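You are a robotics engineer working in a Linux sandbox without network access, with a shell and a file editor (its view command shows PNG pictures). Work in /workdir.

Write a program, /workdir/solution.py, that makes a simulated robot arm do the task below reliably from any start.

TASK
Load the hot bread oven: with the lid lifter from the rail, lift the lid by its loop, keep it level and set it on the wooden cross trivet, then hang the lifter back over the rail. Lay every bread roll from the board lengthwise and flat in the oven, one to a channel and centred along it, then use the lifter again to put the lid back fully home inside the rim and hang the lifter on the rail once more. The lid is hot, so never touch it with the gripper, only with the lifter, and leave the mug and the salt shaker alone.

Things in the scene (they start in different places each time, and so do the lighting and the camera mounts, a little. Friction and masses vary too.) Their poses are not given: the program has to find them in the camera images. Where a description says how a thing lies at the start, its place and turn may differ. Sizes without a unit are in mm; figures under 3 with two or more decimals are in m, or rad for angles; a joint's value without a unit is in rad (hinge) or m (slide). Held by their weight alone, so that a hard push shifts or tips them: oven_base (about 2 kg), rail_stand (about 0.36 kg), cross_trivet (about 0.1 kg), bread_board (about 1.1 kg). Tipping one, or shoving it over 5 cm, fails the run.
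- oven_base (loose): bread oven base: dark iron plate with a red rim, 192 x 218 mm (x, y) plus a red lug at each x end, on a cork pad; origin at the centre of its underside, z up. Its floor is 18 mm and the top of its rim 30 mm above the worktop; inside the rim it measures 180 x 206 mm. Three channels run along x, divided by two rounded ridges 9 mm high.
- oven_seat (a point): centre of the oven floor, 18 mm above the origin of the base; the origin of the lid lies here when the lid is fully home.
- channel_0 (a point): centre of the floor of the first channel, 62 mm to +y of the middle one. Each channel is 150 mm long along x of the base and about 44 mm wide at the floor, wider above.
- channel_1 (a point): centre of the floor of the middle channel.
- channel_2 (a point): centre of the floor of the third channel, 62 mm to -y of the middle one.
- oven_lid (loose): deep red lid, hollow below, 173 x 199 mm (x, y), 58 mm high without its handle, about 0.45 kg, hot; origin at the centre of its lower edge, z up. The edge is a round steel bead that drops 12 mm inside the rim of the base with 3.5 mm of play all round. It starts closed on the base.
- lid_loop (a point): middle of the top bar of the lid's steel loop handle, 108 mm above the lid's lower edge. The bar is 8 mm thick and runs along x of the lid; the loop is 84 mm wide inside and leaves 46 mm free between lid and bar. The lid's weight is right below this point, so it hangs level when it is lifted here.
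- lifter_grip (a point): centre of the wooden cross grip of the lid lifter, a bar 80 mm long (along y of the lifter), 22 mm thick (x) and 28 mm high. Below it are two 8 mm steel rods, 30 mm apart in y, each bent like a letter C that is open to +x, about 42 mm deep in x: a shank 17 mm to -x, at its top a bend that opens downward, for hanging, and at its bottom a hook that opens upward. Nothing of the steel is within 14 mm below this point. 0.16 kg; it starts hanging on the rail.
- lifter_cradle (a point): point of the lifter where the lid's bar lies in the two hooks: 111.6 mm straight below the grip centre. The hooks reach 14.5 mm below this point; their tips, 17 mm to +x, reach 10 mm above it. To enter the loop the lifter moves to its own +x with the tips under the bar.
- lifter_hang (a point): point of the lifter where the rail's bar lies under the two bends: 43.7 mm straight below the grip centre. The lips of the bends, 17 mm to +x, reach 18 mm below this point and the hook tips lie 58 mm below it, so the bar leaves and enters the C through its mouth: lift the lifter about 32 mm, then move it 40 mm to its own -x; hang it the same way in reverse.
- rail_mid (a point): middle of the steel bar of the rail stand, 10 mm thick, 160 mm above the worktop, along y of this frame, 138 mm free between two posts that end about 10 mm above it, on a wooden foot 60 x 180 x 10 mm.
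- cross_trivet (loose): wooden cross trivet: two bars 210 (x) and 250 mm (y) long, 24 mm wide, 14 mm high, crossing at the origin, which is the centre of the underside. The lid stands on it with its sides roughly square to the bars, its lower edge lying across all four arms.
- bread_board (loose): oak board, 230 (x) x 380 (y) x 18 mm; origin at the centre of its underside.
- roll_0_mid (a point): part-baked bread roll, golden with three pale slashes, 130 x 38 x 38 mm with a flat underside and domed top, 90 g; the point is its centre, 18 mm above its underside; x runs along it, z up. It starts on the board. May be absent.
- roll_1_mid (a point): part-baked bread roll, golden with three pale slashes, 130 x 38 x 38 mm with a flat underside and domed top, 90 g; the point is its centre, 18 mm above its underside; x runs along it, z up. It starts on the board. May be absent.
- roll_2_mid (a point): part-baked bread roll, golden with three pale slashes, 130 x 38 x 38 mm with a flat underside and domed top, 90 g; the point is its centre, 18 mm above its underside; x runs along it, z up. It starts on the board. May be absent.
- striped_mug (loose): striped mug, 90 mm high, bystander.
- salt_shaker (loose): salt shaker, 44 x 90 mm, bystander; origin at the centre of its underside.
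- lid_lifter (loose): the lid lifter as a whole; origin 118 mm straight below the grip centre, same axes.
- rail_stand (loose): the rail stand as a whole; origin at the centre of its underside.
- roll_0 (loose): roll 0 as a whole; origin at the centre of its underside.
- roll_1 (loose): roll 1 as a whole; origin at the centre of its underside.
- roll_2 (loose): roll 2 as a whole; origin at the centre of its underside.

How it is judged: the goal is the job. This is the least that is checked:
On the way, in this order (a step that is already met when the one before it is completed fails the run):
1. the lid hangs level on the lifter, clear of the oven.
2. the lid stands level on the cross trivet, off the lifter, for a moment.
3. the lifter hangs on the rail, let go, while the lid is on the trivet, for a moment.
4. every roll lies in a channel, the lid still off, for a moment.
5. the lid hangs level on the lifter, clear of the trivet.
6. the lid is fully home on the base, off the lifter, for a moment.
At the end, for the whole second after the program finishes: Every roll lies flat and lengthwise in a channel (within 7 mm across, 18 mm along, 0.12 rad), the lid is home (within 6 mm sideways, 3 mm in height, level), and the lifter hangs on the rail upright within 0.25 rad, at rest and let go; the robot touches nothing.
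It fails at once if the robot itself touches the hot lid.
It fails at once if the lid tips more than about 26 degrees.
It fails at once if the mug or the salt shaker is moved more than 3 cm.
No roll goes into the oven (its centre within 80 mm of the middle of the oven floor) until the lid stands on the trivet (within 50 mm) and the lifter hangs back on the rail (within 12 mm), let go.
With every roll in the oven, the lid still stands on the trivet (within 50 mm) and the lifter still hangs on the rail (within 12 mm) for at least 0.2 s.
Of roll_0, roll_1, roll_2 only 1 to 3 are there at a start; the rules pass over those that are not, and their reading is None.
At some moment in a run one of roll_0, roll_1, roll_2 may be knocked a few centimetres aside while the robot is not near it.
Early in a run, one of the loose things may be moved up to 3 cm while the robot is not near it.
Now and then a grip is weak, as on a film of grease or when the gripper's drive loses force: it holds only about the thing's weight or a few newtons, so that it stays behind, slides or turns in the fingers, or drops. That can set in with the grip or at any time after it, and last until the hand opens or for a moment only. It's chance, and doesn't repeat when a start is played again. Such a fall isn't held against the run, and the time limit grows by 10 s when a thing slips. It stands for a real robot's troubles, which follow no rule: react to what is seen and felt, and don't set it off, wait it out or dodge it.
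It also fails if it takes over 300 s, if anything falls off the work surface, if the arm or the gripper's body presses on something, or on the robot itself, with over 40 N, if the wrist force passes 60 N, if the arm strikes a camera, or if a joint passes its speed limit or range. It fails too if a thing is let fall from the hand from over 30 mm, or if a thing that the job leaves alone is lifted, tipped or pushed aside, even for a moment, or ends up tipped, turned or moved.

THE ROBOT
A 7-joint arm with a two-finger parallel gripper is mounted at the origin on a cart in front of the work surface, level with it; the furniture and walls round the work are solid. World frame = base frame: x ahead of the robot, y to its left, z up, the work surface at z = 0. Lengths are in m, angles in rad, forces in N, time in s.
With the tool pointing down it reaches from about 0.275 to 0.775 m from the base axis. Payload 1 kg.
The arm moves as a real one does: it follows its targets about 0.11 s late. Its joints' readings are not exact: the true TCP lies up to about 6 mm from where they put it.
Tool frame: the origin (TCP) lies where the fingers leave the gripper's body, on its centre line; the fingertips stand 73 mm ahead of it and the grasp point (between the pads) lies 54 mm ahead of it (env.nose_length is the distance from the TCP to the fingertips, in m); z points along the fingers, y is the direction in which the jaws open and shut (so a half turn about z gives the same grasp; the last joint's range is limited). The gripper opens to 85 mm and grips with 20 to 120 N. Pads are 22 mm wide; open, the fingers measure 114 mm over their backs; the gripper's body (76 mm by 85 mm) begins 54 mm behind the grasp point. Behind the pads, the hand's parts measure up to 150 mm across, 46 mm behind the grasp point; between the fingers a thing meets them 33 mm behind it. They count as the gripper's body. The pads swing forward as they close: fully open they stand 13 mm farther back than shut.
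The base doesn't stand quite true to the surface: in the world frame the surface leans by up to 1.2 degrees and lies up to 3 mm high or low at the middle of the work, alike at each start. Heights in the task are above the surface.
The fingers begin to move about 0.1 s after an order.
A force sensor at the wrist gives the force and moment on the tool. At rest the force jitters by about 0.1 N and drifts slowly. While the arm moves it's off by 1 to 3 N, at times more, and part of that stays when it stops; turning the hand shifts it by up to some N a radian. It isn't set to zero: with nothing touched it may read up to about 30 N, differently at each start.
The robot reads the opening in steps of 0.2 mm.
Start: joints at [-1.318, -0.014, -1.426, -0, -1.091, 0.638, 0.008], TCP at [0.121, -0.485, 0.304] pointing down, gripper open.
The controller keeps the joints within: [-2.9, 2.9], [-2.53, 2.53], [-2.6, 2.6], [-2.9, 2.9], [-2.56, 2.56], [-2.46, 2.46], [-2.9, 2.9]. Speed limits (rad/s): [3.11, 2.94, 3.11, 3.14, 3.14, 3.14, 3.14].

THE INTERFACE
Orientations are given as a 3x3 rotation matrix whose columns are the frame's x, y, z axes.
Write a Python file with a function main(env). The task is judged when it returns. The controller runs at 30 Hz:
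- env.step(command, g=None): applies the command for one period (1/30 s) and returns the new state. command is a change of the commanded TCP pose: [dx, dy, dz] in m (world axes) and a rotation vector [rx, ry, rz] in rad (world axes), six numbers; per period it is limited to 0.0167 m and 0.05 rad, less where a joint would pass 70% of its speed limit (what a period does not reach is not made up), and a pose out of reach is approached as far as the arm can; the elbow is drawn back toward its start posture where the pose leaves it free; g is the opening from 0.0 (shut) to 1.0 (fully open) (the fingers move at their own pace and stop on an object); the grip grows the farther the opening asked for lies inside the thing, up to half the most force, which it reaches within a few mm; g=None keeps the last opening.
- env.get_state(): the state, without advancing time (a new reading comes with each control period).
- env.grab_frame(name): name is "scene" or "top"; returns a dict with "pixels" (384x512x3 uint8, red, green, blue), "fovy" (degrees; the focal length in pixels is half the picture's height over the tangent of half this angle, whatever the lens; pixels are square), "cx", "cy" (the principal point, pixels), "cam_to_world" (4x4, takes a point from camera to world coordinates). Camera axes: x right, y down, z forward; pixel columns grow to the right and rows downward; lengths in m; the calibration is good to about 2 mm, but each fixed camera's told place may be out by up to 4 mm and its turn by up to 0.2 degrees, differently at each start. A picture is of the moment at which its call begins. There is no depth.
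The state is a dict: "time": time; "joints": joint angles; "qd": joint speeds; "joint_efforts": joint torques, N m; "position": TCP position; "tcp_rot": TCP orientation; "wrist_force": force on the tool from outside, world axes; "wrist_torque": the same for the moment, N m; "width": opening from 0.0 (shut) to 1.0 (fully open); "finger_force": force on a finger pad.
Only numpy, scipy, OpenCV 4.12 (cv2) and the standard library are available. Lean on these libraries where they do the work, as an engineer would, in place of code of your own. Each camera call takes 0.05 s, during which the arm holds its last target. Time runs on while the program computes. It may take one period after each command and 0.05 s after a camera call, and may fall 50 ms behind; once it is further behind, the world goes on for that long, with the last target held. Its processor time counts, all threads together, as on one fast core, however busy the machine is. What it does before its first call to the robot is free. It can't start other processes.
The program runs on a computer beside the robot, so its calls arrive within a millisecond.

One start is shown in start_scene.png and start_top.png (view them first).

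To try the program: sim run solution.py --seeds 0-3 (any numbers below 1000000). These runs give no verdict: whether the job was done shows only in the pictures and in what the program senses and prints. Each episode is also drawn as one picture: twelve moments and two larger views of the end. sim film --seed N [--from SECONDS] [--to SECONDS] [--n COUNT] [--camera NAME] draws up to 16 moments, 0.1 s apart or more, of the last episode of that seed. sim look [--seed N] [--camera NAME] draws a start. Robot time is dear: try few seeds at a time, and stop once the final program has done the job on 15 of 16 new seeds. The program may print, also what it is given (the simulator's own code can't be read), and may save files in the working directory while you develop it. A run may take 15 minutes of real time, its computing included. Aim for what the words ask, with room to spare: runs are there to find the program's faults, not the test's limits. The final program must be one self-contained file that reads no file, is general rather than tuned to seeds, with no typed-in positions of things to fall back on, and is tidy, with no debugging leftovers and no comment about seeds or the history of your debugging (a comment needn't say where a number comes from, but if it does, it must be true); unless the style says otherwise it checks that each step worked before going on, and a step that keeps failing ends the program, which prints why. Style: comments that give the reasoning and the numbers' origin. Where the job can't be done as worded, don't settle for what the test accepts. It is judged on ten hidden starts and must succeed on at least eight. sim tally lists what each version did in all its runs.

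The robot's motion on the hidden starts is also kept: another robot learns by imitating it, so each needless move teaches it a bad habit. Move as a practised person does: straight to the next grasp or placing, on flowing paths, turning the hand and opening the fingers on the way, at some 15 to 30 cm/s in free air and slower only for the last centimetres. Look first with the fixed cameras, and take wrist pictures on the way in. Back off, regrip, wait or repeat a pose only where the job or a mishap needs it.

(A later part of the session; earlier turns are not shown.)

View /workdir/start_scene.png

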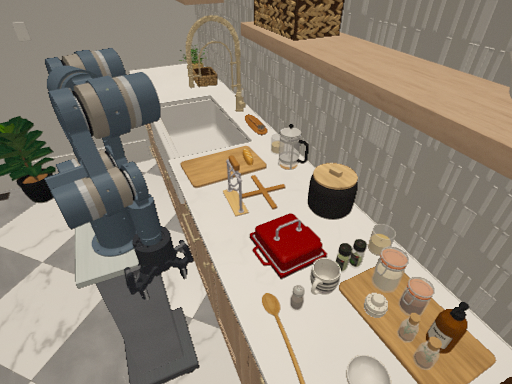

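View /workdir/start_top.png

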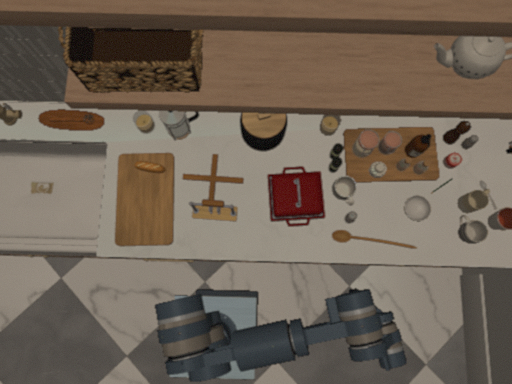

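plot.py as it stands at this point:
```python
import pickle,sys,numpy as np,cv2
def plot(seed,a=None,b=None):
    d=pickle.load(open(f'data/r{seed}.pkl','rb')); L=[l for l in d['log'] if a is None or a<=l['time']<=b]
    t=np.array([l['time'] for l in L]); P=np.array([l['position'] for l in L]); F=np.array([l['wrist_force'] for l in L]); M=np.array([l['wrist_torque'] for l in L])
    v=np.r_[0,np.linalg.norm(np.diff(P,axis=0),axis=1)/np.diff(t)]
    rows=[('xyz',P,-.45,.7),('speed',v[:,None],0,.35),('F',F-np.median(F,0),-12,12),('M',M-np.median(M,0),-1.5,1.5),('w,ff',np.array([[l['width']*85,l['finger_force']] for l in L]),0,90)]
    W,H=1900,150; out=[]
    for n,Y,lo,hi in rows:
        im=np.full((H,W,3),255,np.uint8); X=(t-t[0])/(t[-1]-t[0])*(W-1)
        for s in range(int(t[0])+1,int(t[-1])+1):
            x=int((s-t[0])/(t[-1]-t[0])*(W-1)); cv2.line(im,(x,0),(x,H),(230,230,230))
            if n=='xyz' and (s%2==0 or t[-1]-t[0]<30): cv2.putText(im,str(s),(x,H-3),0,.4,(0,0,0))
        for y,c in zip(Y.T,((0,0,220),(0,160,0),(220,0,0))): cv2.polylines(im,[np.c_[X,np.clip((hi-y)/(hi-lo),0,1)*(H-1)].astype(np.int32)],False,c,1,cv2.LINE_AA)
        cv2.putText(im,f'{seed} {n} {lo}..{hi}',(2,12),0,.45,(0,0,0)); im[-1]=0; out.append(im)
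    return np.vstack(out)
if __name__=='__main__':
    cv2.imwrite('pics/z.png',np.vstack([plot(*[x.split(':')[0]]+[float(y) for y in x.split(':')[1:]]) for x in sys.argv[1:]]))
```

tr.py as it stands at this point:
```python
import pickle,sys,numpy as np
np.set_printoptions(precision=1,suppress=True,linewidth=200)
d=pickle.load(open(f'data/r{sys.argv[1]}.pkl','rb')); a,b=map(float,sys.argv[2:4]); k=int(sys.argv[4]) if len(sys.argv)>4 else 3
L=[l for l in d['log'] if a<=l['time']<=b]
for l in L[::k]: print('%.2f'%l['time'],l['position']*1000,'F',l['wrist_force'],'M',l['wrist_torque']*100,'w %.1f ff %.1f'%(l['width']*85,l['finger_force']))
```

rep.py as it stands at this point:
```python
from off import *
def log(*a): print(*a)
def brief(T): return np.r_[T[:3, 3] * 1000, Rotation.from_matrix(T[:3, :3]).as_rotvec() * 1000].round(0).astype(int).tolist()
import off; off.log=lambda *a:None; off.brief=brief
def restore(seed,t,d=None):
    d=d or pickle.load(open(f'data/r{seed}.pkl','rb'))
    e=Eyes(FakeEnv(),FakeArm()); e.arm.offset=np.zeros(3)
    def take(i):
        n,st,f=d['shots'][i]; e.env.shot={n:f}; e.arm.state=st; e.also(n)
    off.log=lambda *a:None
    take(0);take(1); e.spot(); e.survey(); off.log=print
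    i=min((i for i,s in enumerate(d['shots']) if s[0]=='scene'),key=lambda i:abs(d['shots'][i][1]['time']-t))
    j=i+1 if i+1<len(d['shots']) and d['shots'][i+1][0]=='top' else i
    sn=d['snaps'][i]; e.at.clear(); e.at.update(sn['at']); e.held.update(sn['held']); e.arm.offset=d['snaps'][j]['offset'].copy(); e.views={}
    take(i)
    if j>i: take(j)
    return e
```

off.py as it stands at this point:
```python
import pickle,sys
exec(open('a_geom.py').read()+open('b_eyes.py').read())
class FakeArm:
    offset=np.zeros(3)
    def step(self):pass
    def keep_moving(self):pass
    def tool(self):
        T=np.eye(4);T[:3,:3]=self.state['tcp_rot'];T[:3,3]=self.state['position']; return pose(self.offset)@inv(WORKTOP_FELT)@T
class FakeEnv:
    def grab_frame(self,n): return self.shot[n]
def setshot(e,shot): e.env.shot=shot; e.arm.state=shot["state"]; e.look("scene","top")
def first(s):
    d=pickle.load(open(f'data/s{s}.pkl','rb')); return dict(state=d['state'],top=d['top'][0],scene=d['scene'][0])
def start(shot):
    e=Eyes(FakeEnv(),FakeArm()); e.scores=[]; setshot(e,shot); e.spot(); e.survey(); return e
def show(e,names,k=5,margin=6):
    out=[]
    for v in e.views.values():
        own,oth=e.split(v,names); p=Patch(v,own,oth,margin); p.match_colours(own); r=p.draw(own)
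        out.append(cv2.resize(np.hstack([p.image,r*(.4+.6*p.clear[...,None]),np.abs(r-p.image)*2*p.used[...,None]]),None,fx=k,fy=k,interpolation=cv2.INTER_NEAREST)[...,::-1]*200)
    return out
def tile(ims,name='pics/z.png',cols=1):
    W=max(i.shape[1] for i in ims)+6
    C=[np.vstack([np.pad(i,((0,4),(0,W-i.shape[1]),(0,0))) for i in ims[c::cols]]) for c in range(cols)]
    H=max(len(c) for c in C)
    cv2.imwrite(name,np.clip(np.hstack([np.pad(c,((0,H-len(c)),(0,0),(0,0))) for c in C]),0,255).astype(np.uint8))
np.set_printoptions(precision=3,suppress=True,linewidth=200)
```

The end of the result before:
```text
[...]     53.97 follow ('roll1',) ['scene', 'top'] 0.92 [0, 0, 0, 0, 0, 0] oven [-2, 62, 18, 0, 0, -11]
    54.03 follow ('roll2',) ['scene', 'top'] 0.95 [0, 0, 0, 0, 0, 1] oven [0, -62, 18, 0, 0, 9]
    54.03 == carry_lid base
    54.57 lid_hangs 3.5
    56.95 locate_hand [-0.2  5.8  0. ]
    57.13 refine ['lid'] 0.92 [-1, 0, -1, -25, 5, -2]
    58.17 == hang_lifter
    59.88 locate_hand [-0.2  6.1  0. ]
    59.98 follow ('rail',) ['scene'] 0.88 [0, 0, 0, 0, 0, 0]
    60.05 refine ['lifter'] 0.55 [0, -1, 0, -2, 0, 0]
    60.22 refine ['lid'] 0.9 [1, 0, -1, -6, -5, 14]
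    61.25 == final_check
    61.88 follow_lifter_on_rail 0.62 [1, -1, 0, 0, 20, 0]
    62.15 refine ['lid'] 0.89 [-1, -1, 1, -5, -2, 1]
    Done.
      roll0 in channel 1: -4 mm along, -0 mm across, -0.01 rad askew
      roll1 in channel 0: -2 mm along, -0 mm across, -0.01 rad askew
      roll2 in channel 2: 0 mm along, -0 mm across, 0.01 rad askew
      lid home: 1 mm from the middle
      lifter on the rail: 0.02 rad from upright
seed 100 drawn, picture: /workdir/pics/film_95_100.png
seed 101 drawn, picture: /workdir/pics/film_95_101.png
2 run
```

```bash
cd /workdir; export OMP_NUM_THREADS=1; cp data/r100.pkl data/rlid100.pkl; python3 plot.py 100:34:56; cp pics/z.png pics/z2.png; python3 tr.py 100 37.9 38.8 1 | cut -c1-100; python3 - <<'E'
from rep import *
ims=[]
for t in (51.6,53.5):
    e=restore(100,t); e.at['lid']=above(e.at['base'],SEAT_Z); ims+=show(e,['lid'],k=6)
e=restore(100,2.8); ims+=show(e,['lid'],k=6)
tile(ims,cols=2)
E
```

View /workdir/pics/z.png

View /workdir/pics/z2.png

```text
37.92 [470.2 264.  147. ] F [ 9.  -5.6 -3.9] M [ -4.2 -10.1   7.8] w 35.9 ff 62.0
37.95 [470.3 264.2 144.8] F [ 8.7 -5.7 -3.4] M [ -4.1 -11.    8.2] w 35.9 ff 62.0
37.98 [470.4 264.3 142.2] F [ 8.2 -5.1 -3.8] M [ -4.9 -10.6   7.7] w 35.9 ff 62.0
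38.02 [470.4 264.4 139.2] F [ 8.4 -5.5 -4.5] M [ -4.6 -10.    7.7] w 35.9 ff 62.0
38.05 [470.3 264.5 136. ] F [ 8.3 -5.6 -4. ] M [ -3.6 -10.    6.8] w 35.9 ff 62.0
38.08 [470.2 264.5 132.4] F [ 8.2 -5.6 -4.4] M [ -4.5 -11.7   7.9] w 35.9 ff 62.0
38.12 [470.1 264.5 128.7] F [ 8.3 -5.3 -4.8] M [ -4.3 -10.9   7.2] w 35.9 ff 62.0
38.15 [469.9 264.5 124.9] F [ 7.9 -5.6 -4. ] M [ -3.2 -10.9   7.6] w 35.9 ff 62.0
38.18 [469.7 264.4 121.4] F [ 8.7 -6.1 -4.6] M [ -4.1 -10.    8.2] w 35.9 ff 62.0
38.22 [469.4 264.4 118.1] F [ 8.3 -5.6 -4.8] M [-4.  -9.9  8. ] w 35.9 ff 62.0
38.25 [469.3 264.3 115.3] F [ 8.2 -5.  -5.2] M [ -3.2 -10.9   7.6] w 35.9 ff 62.0
38.28 [469.2 264.3 113.4] F [ 2.3 -5.9 36.3] M [-96.6  92.4   4.1] w 35.9 ff 67.6
38.32 [469.3 264.4 113. ] F [-1.5 -7.6 53.8] M [-151.1  155.8   -2.9] w 35.9 ff 69.7
38.35 [469.3 264.4 112.9] F [ 0.  -6.9 45. ] M [-119.4  126.    -3.7] w 35.9 ff 68.3
38.38 [469.3 264.4 112.9] F [ 0.5 -6.5 42.9] M [-111.5  118.    -4.1] w 35.9 ff 68.1
38.42 [469.1 264.3 112.2] F [ 6.2 -6.4 -7. ] M [-11.6   0.6   8.3] w 39.5 ff 0.0
38.45 [469.2 264.3 112.3] F [ 8.7 -5.  -2.7] M [  3.4 -15.2   8.7] w 44.1 ff 0.2
38.48 [469.1 264.3 112.3] F [ 8.7 -5.3 -2.6] M [ -2.5 -12.    8.3] w 46.6 ff 0.0
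38.52 [469.1 264.2 112.2] F [ 7.9 -5.9 -3.9] M [-6.3 -7.3  8.3] w 47.1 ff 0.0
38.55 [469.1 264.3 112.2] F [ 8.8 -5.4 -2.7] M [ -4.  -12.7   8.2] w 47.1 ff 0.0
38.58 [469.1 264.3 112.2] F [ 8.3 -5.9 -3.6] M [-4.6 -9.7  7.6] w 47.1 ff 0.0
38.62 [469.1 264.3 112.2] F [ 8.5 -5.7 -3.5] M [ -3.9 -11.    7.8] w 47.1 ff 0.0
38.65 [469.  264.2 112.4] F [ 8.9 -5.1 -3.5] M [ -1.5 -14.8   7.6] w 47.1 ff 0.0
38.68 [468.4 263.9 113. ] F [ 9.1 -4.8 -4.1] M [  2.5 -19.5   7.5] w 47.1 ff 0.2
38.72 [467.4 263.3 114.4] F [ 8.5 -5.3 -4.3] M [ -0.6 -11.7   8. ] w 47.1 ff 0.1
38.75 [466.5 262.7 116.7] F [ 8.6 -5.3 -4.3] M [ -2.6 -10.3   9.8] w 47.1 ff 0.1
38.78 [466.1 262.5 120.1] F [ 9.  -5.2 -4.2] M [-3.3 -8.3  7.7] w 47.1 ff 0.1
```

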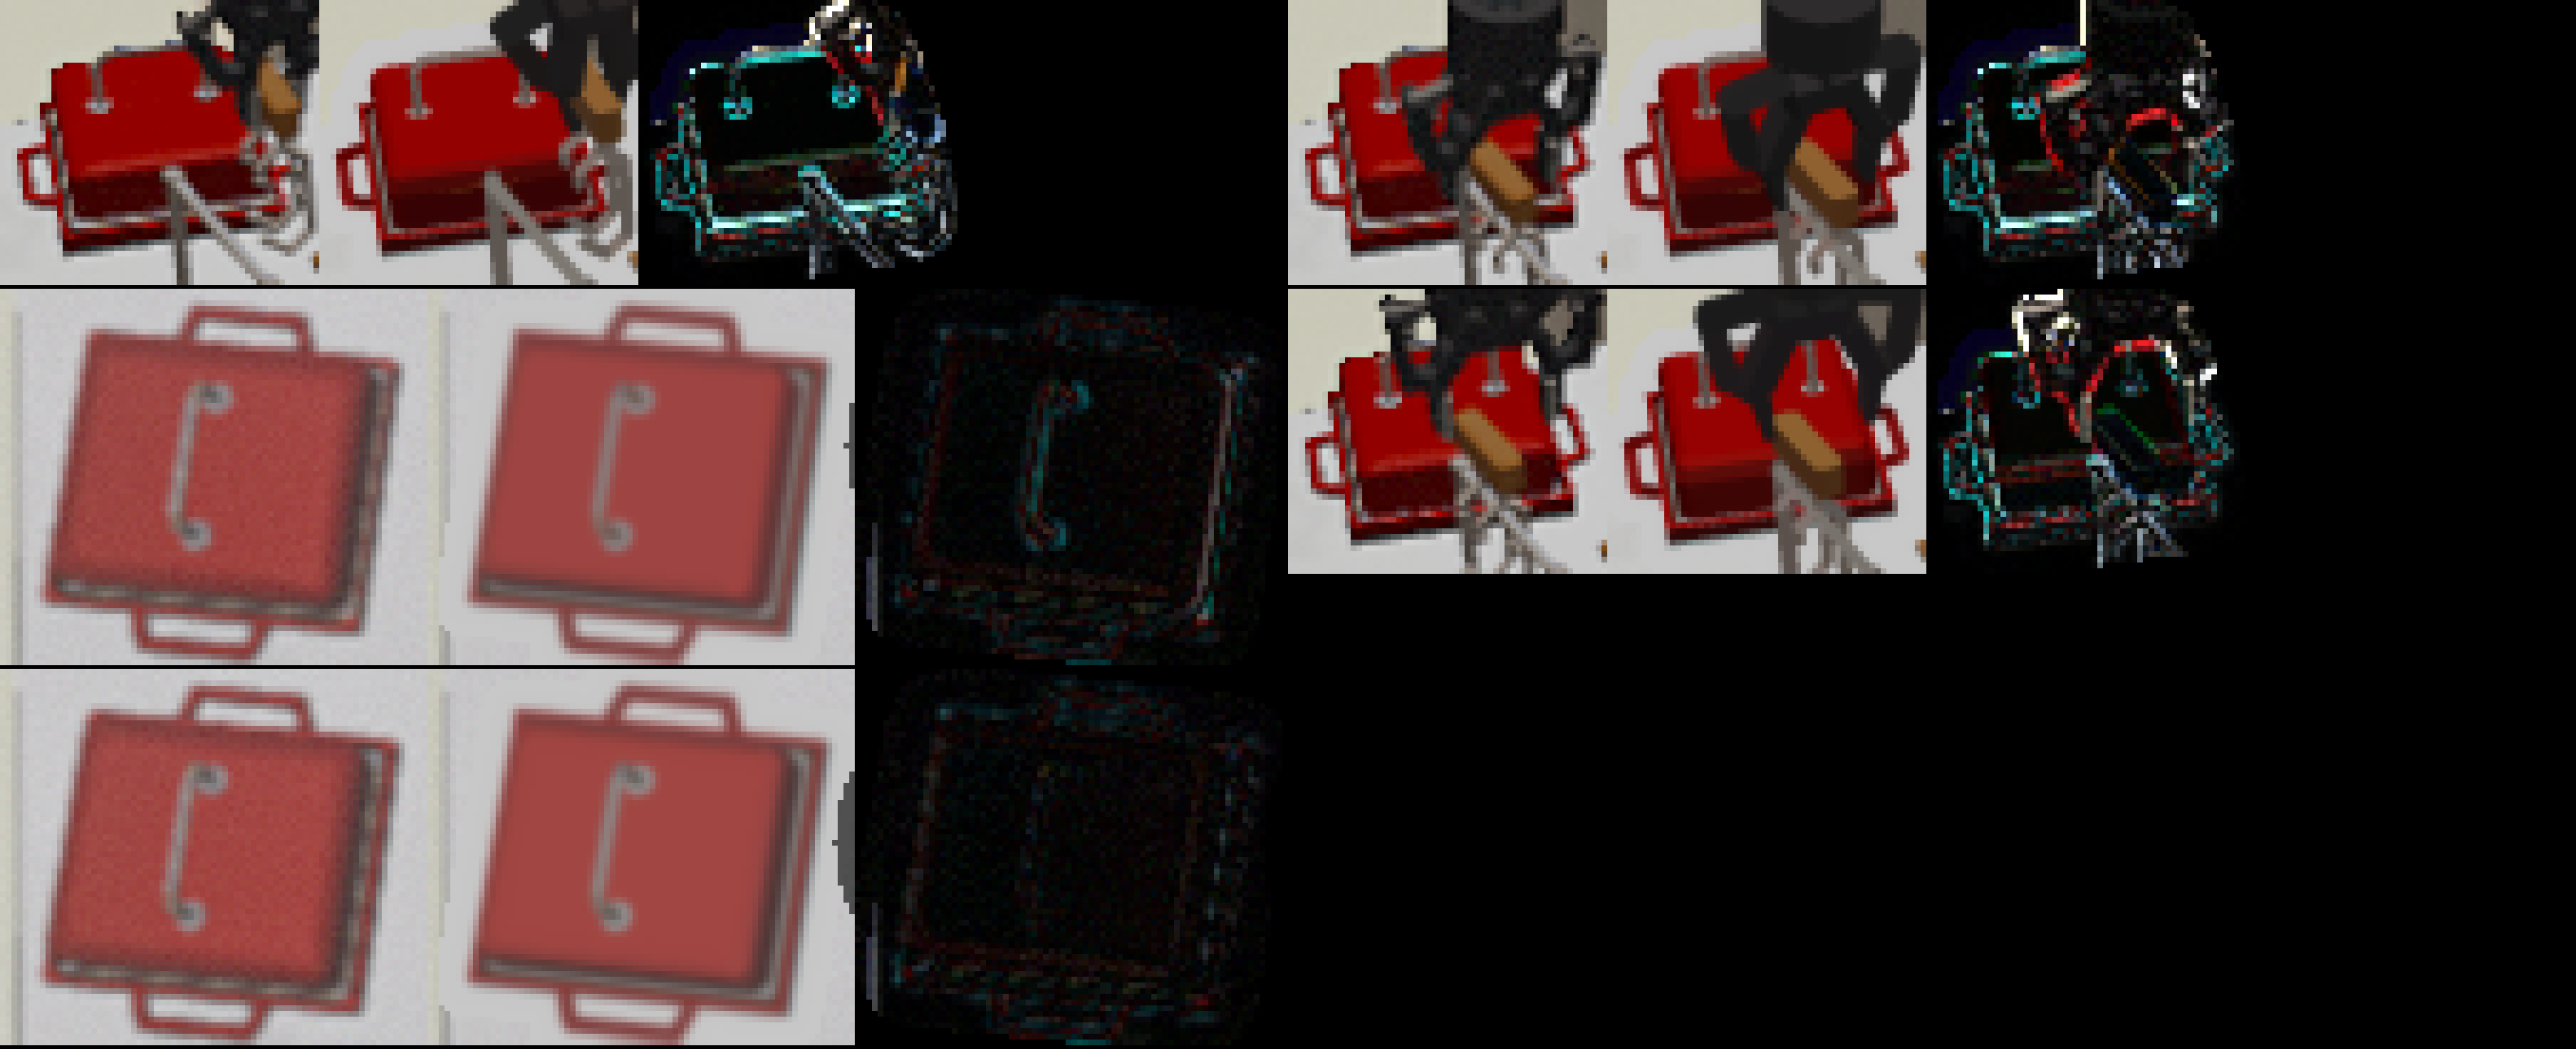

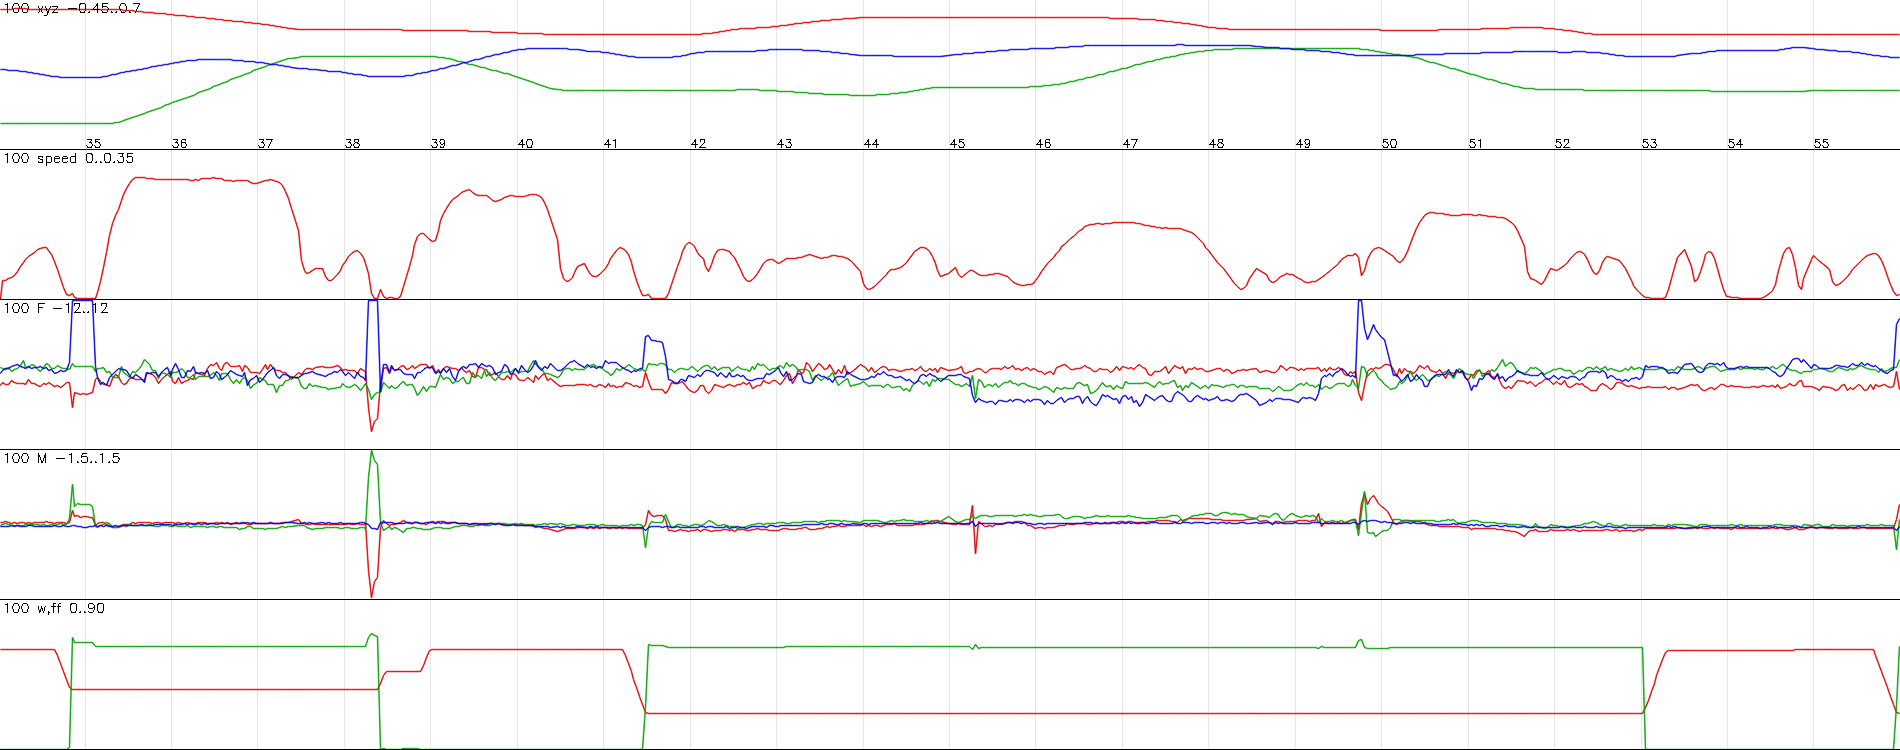

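```bash
cd /workdir; export OMP_NUM_THREADS=1; python3 - <<'E'
from rep import *
import off
ls=off.least_squares
def ls2(f,x,**k):
    r=ls(f,x,**k); print('   before',f(x*0)[:8].round(1),'after',r.fun[:8].round(1),'d',r.x.round(1)); return r
off.least_squares=ls2
for s in (100,101,1,4):
    print(s); e=start(first(s)); print([ (n,c.pose[:3,3].round(3)) for n,c in e.cams.items()])
off.least_squares=ls
ims=[]
e=restore('lid100',48.5); print({n:brief(T) for n,T in e.at.items()}, e.arm.offset)
print('lid',brief(inv(e.at['base'])@e.views['scene'].tool@e.held['lid']), brief(inv(e.at['base'])@e.views['top'].tool@e.held['lid']))
ims+=show(e,['lid','lifter','base'],k=6)
e=restore('lid100',37.4); print('roll',brief(inv(e.at['base'])@e.views['top'].tool@e.held['roll0']))
ims+=show(e,['roll0','base'],k=6)
e=restore('lid100',45.0); ims+=show(e,['base'],k=6)
tile(ims,cols=2)
E
```

View /workdir/pics/z.png

```text
100
   before [-3.3 -6.1 -5.  -4.2 -6.3 -6.1 -5.4 -5.5] after [ 0.7 -1.1  0.1  1.  -0.5 -0.2 -0.5 -0. ] d [-0.6 -0.3  0.4  0.3 -0.8  0.8 -0.2  0.5 -0.5 -0.4 -0.7 -0.6]
[('scene', array([ 0.136, -0.98 ,  0.9  ])), ('top', array([ 0.18 , -0.112,  1.709]))]
101
   before [ 4.9  1.1  3.5  0.9  2.3 -3.4  3.3  0.2] after [ 0.7 -0.1 -0.2  1.3 -0.5 -1.8  0.1  0.3] d [-0.5  0.2  0.5 -0.2 -0.7 -0.4  0.3  0.  -0.6  1.   0.4  0.5]
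[('scene', array([ 0.13 , -0.984,  0.899])), ('top', array([ 0.189, -0.107,  1.727]))]
1
   before [-4.5  6.8 -4.   6.6 -4.9  2.4 -4.   5.7] after [-0.7  0.4  0.6  1.1 -0.2 -1.5  0.2  0.5] d [ 1.  -0.4 -0.5  0.5  1.3  0.1 -0.7 -0.3  0.8 -0.6 -0.2 -0.8]
[('scene', array([ 0.144, -0.971,  0.873])), ('top', array([ 0.21 , -0.119,  1.696]))]
4
   before [-0.7  5.6  1.2  6.6  2.   3.6  1.1  4.4] after [-1.2  0.4  0.3  1.6  0.7 -1.2  0.2 -0.5] d [ 0.7 -0.1 -0.4  0.1  1.  -0.5 -0.2 -0.2  0.7  0.1  0.5 -0.1]
[('scene', array([ 0.14 , -0.968,  0.893])), ('top', array([ 0.211, -0.119,  1.694]))]
{'base': [483, 326, 0, 0, 0, -185], 'board': [521, -290, 0, 0, 0, -1459], 'trivet': [572, 31, 0, 0, 0, 38], 'rail': [438, 14, 0, 0, 0, 119], 'roll2': [492, 385, 18, 0, 0, -183], 'roll1': [481, 324, 18, 0, 0, -186], 'roll0': [470, 266, 18, 0, 0, -176]} [ 0.001 -0.     0.   ]
lid [2, 0, 71, 2, -3, 0] [0, -2, 63, -2, 0, -1]
roll [1, -62, 73, 5, -2, 1]
```

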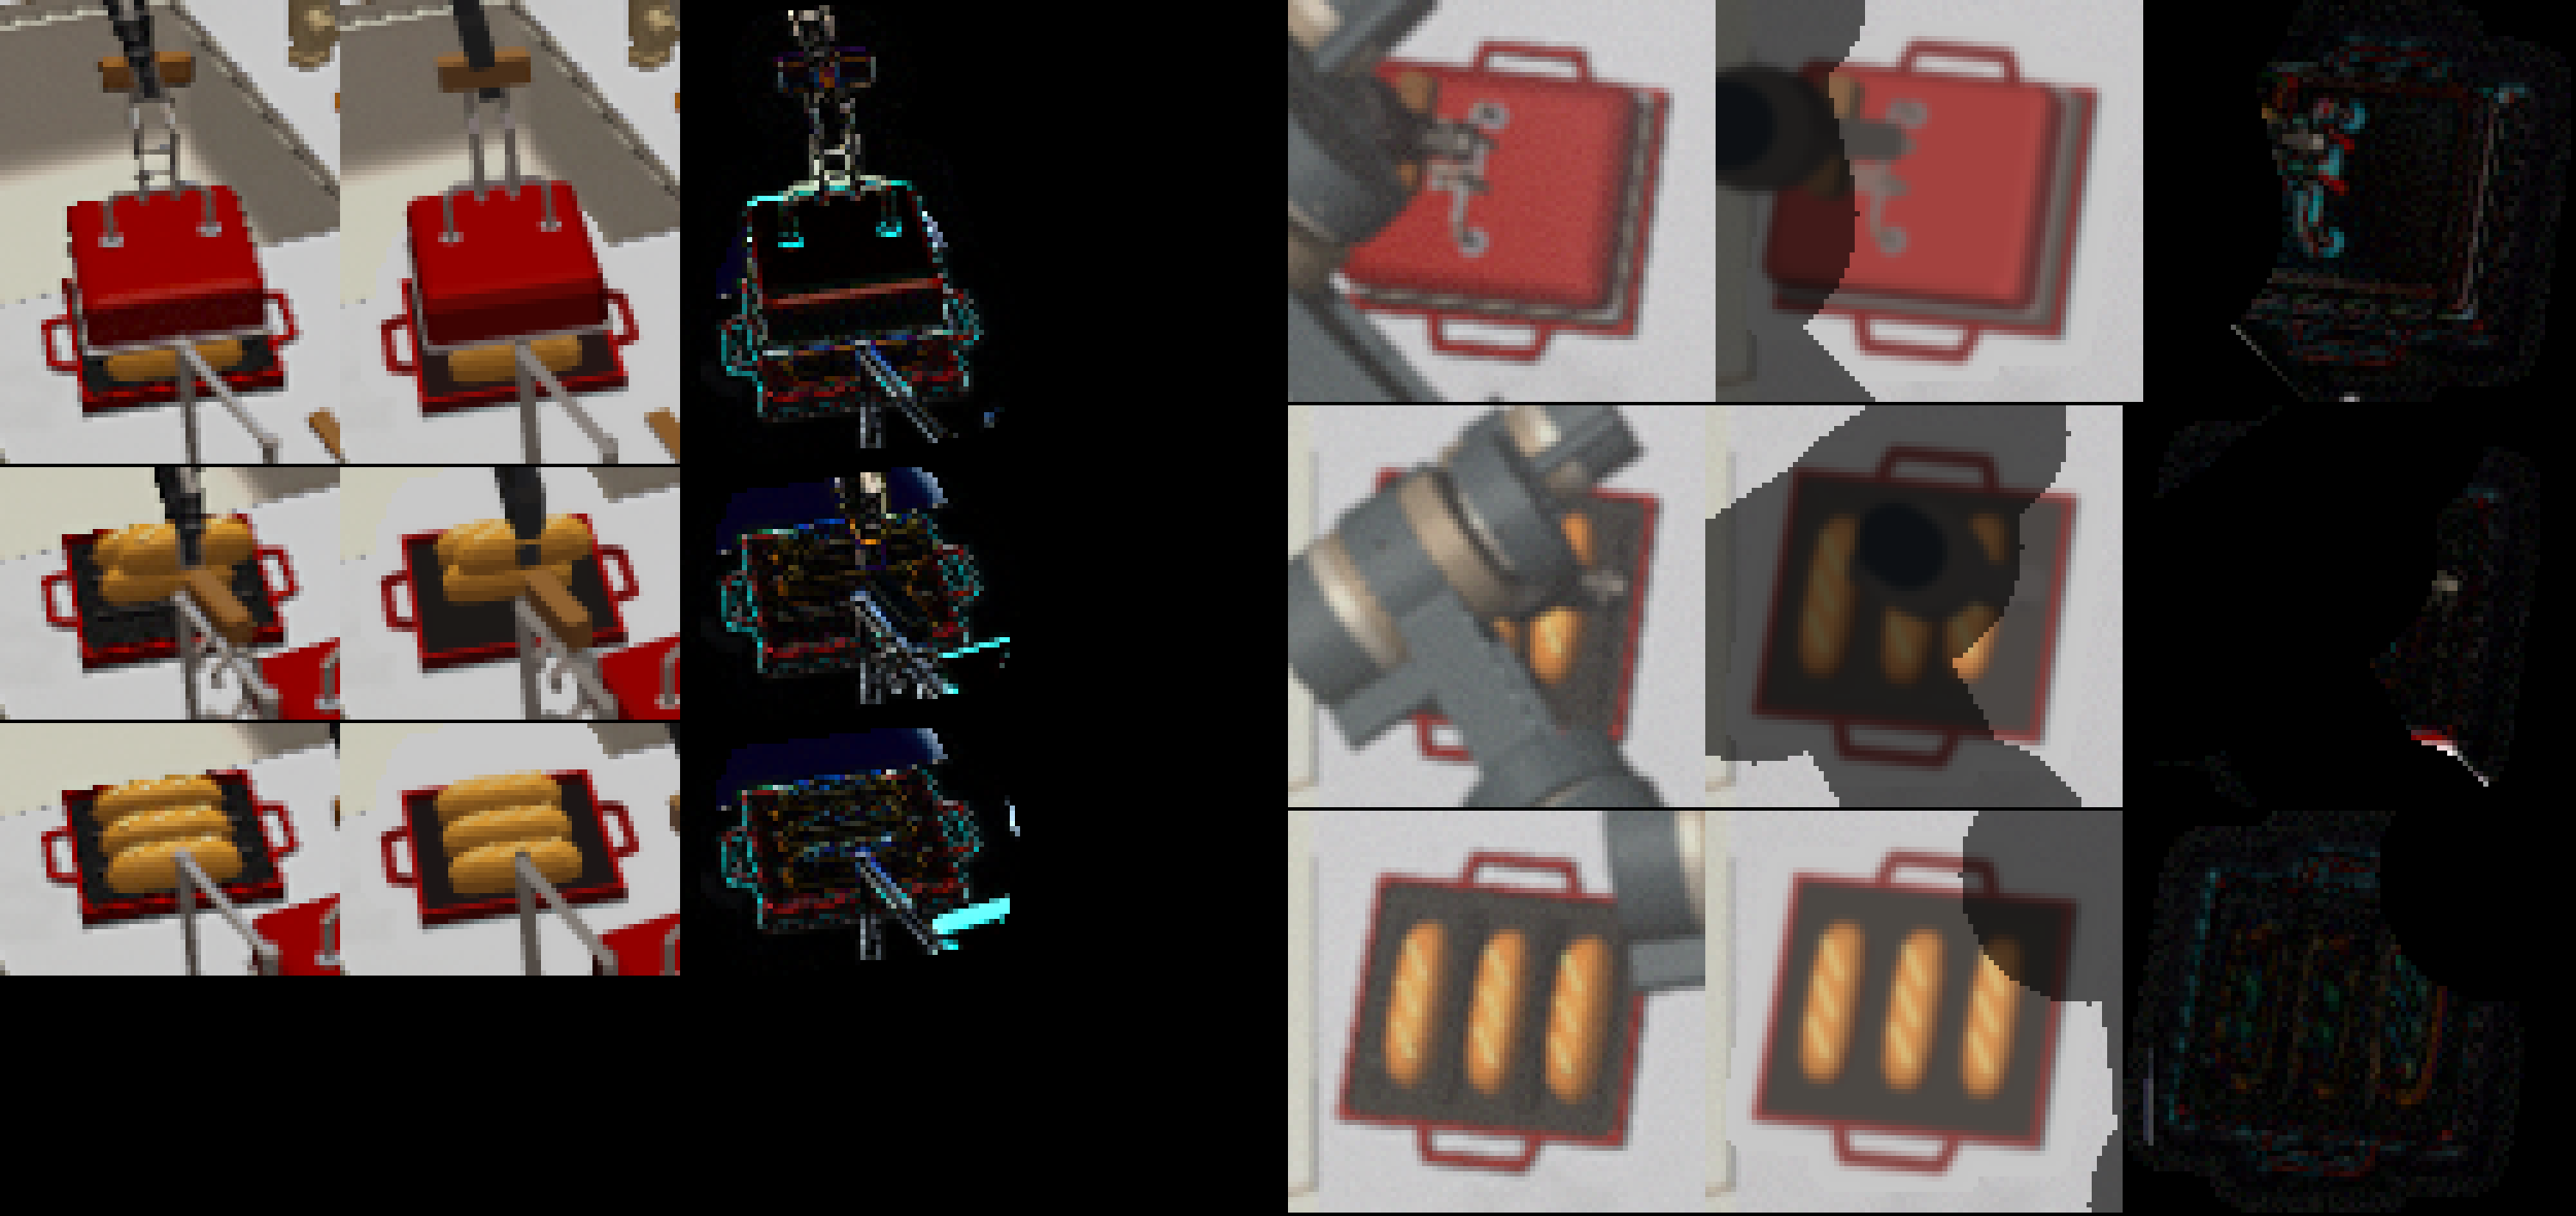

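```bash
cd /workdir; export OMP_NUM_THREADS=1; ls -la data/r*.pkl | awk '{print $6,$7,$8,$9}' | tr '\n' ';'; cat > t9.py <<'E'
from rep import *
import off,sys
def tool(st,offset):
    T=np.eye(4);T[:3,:3]=st['tcp_rot'];T[:3,3]=st['position']; return pose(offset)@inv(WORKTOP_FELT)@T
for s in sys.argv[1:]:
    d=pickle.load(open(f'data/r{s}.pkl','rb')); S=d['shots']; N=d['snaps']; L=d['log']; t=np.array([l['time'] for l in L])
    prev=False
    for i,(n,st,f) in enumerate(S):
        has='lid' in N[i]['held']
        if n=='scene' and has:
            t0=st['time']
            if not prev:   # pick-up
                on='base' if norm(tool(st,0*UP)[:2,3]-N[i]['at']['base'][:2,3])<.08 else 'trivet'
                k=np.flatnonzero((t>t0-.4)&(t<t0+.6)); F=np.array([L[j]['wrist_force'][2] for j in k]); f0=np.median(F[:8])
                z=np.array([(tool(L[j],N[i]['offset'])@N[i]['held']['lid'])[2,3] for j in k])-(SEAT_Z if on=='base' else TRIVET_Z)
                j=np.argmax(F<f0-2.5); print(s,'%.1f pick from %-6s touch z %.1f..%.1f'%(t0,on,z[j-1]*1e3,z[j]*1e3),tool(st,0*UP)[:2,3].round(2))
            elif i+1<len(S) and S[i+1][0]=='top':
                off.print=lambda *a:None
                e=restore(s,t0,d); on='base' if norm(e.views['top'].tool[:2,3]-e.at['base'][:2,3])<.08 else 'trivet'
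                h=e.held['lid']; out=[]
                for sp,bl in (((0.005, 0.002, 0.001, 0.05, 0.03, 0.02),(.8,)),((.01,.01,.01,.1,.1,.05),(1.0,.6,.5))):
                    e.held['lid']=h; sc=e.refine(['lid'],sp,pivot=pose(LOOP_Z*UP),blurs=bl); sl=inv(h)@e.held['lid']
                    out.append((round(float(sc),2),brief(sl),((apply(sl,LOOP_Z*UP)-LOOP_Z*UP)*1e3).round(1)))
                print(s,'%.1f over %-6s'%(t0,on),*out)
        if n=='scene': prev=has
E
python3 t9.py lid100 101 right1 4 right12 5 7 8 3
```

```text
Jan 6 07:28 data/r0.pkl;Jan 6 08:15 data/r1.pkl;Jan 6 08:34 data/r100.pkl;Jan 6 08:32 data/r101.pkl;Jan 6 08:14 data/r12.pkl;Jan 6 08:01 data/r3.pkl;Jan 6 08:05 data/r4.pkl;Jan 6 07:49 data/r5.pkl;Jan 6 07:54 data/r7.pkl;Jan 6 07:54 data/r8.pkl;Jan 6 07:58 data/rdrop1.pkl;Jan 6 07:58 data/rfall8.pkl;Jan 6 08:34 data/rlid100.pkl;Jan 6 08:09 data/rnear12.pkl;Jan 6 08:09 data/rnear3.pkl;Jan 6 08:09 data/rright.pkl;Jan 6 08:16 data/rright1.pkl;Jan 6 08:16 data/rright12.pkl;Jan 6 07:58 data/rside.pkl;lid100 7.6 pick from base   touch z -5.2..-2.8 [0.47 0.33]
lid100 11.2 over trivet (0.91, [-1, -5, -1, -36, 17, 5], array([ 0.6, -1.4, -0.7])) (0.88, [-1, -6, 0, -31, 13, 4], array([ 0.4, -2.5, -0.4]))
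lid100 44.9 pick from trivet touch z -2.5..-0.3 [0.57 0.03]
lid100 48.5 over base   (0.85, [1, -3, -2, -10, -4, -7], array([ 0.3, -1.7, -2.1])) (0.84, [1, -5, -1, -7, -7, -9], array([-0.2, -4.3, -1. ]))
lid100 59.5 pick from base   touch z 5.0..7.5 [0.47 0.32]
lid100 63.7 over trivet (0.9, [-1, -7, 0, -38, 9, -3], array([-0.4, -2.4, -0.5])) (0.88, [-2, -7, 0, -32, 12, 0], array([-0.4, -3.6, -0.4]))
lid100 77.4 pick from trivet touch z -0.4..1.7 [0.56 0.02]
lid100 81.0 over base   (0.85, [2, -3, -2, -11, -10, -9], array([ 1.1, -2.1, -2.1])) (0.85, [2, -6, -1, -7, -7, -10], array([ 1.4, -4.7, -1.1]))
101 7.1 pick from base   touch z -2.7..-0.3 [ 0.48 -0.24]
101 10.4 over trivet (0.93, [-2, 2, 0, 2, 10, 1], array([-1.1,  1.4, -0.3])) (0.9, [-2, 3, -1, 2, 12, 4], array([-1. ,  2.4, -1.1]))
101 53.5 pick from trivet touch z -0.3..1.9 [0.56 0.03]
101 56.9 over base   (0.92, [0, 0, 0, -26, 7, -1], array([ 1. ,  2.3, -0.5])) (0.89, [2, 3, -4, -25, 8, -1], array([ 2.8,  5.6, -3.8]))
right1 6.9 pick from base   touch z -2.7..-0.2 [0.45 0.3 ]
right1 10.8 over trivet (0.94, [0, 0, -2, -22, 9, -4], array([ 1.4,  2. , -2.4])) (0.91, [1, 0, -3, -24, 10, -4], array([ 1.9,  2.6, -3.2]))
right1 53.7 pick from trivet touch z -2.6..-0.3 [ 0.62 -0.01]
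right1 57.6 over base   (0.9, [-1, -2, -3, -8, 6, 0], array([-0.5, -0.7, -2.5])) (0.89, [-1, -3, -2, -11, 0, 0], array([-1.4, -1.6, -1.7]))
4 7.6 pick from base   touch z -4.9..-2.6 [0.47 0.26]
4 11.3 over trivet (0.93, [0, -2, -2, -25, 6, 1], array([ 0.4,  0.3, -2.3])) (0.9, [-1, -3, -2, -23, 6, 0], array([ 0.1, -0.5, -2.3]))
4 47.8 pick from trivet touch z -0.6..1.7 [0.63 0.01]
4 51.6 over base   (0.91, [0, 0, -2, 2, 3, 0], array([ 0.4,  0. , -1.6])) (0.86, [0, 0, -2, 4, 6, 1], array([ 0.7, -0. , -1.9]))
right12 7.1 pick from base   touch z -2.5..-0.1 [ 0.43 -0.27]
right12 10.2 over trivet (0.83, [0, 1, -1, 2, -4, -13], array([-0.7,  1.2, -0.8])) (0.79, [0, 2, -1, 2, -5, -13], array([-0.6,  1.8, -1.1]))
5 10.6 pick from trivet touch z 11.0..34.6 [ 0.62 -0.05]
5 43.6 pick from base   touch z 21.4..57.0 [ 0.44 -0.28]
7 6.9 pick from base   touch z -0.5..1.9 [ 0.48 -0.31]
7 11.7 over trivet (0.93, [-1, 3, -6, 10, 5, -6], array([-0.5,  1.5, -6.4])) (0.91, [0, 4, -8, 11, 1, -7], array([-0.1,  2.5, -8.5]))
7 30.2 pick from trivet touch z -2.5..-0.3 [ 0.6  -0.03]
7 34.0 over base   (0.93, [1, 1, 1, -11, 0, -6], array([0.6, 2. , 0.7])) (0.91, [0, 0, 1, -17, 0, -8], array([0.5, 2.2, 1.3]))
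3 7.4 pick from base   touch z -0.1..2.3 [ 0.46 -0.3 ]
3 10.8 over trivet (0.94, [-2, 1, -1, -2, 11, -6], array([-0.8,  1.6, -0.8])) (0.91, [-2, 2, -1, -2, 12, -3], array([-0.7,  2.2, -1.3]))
```

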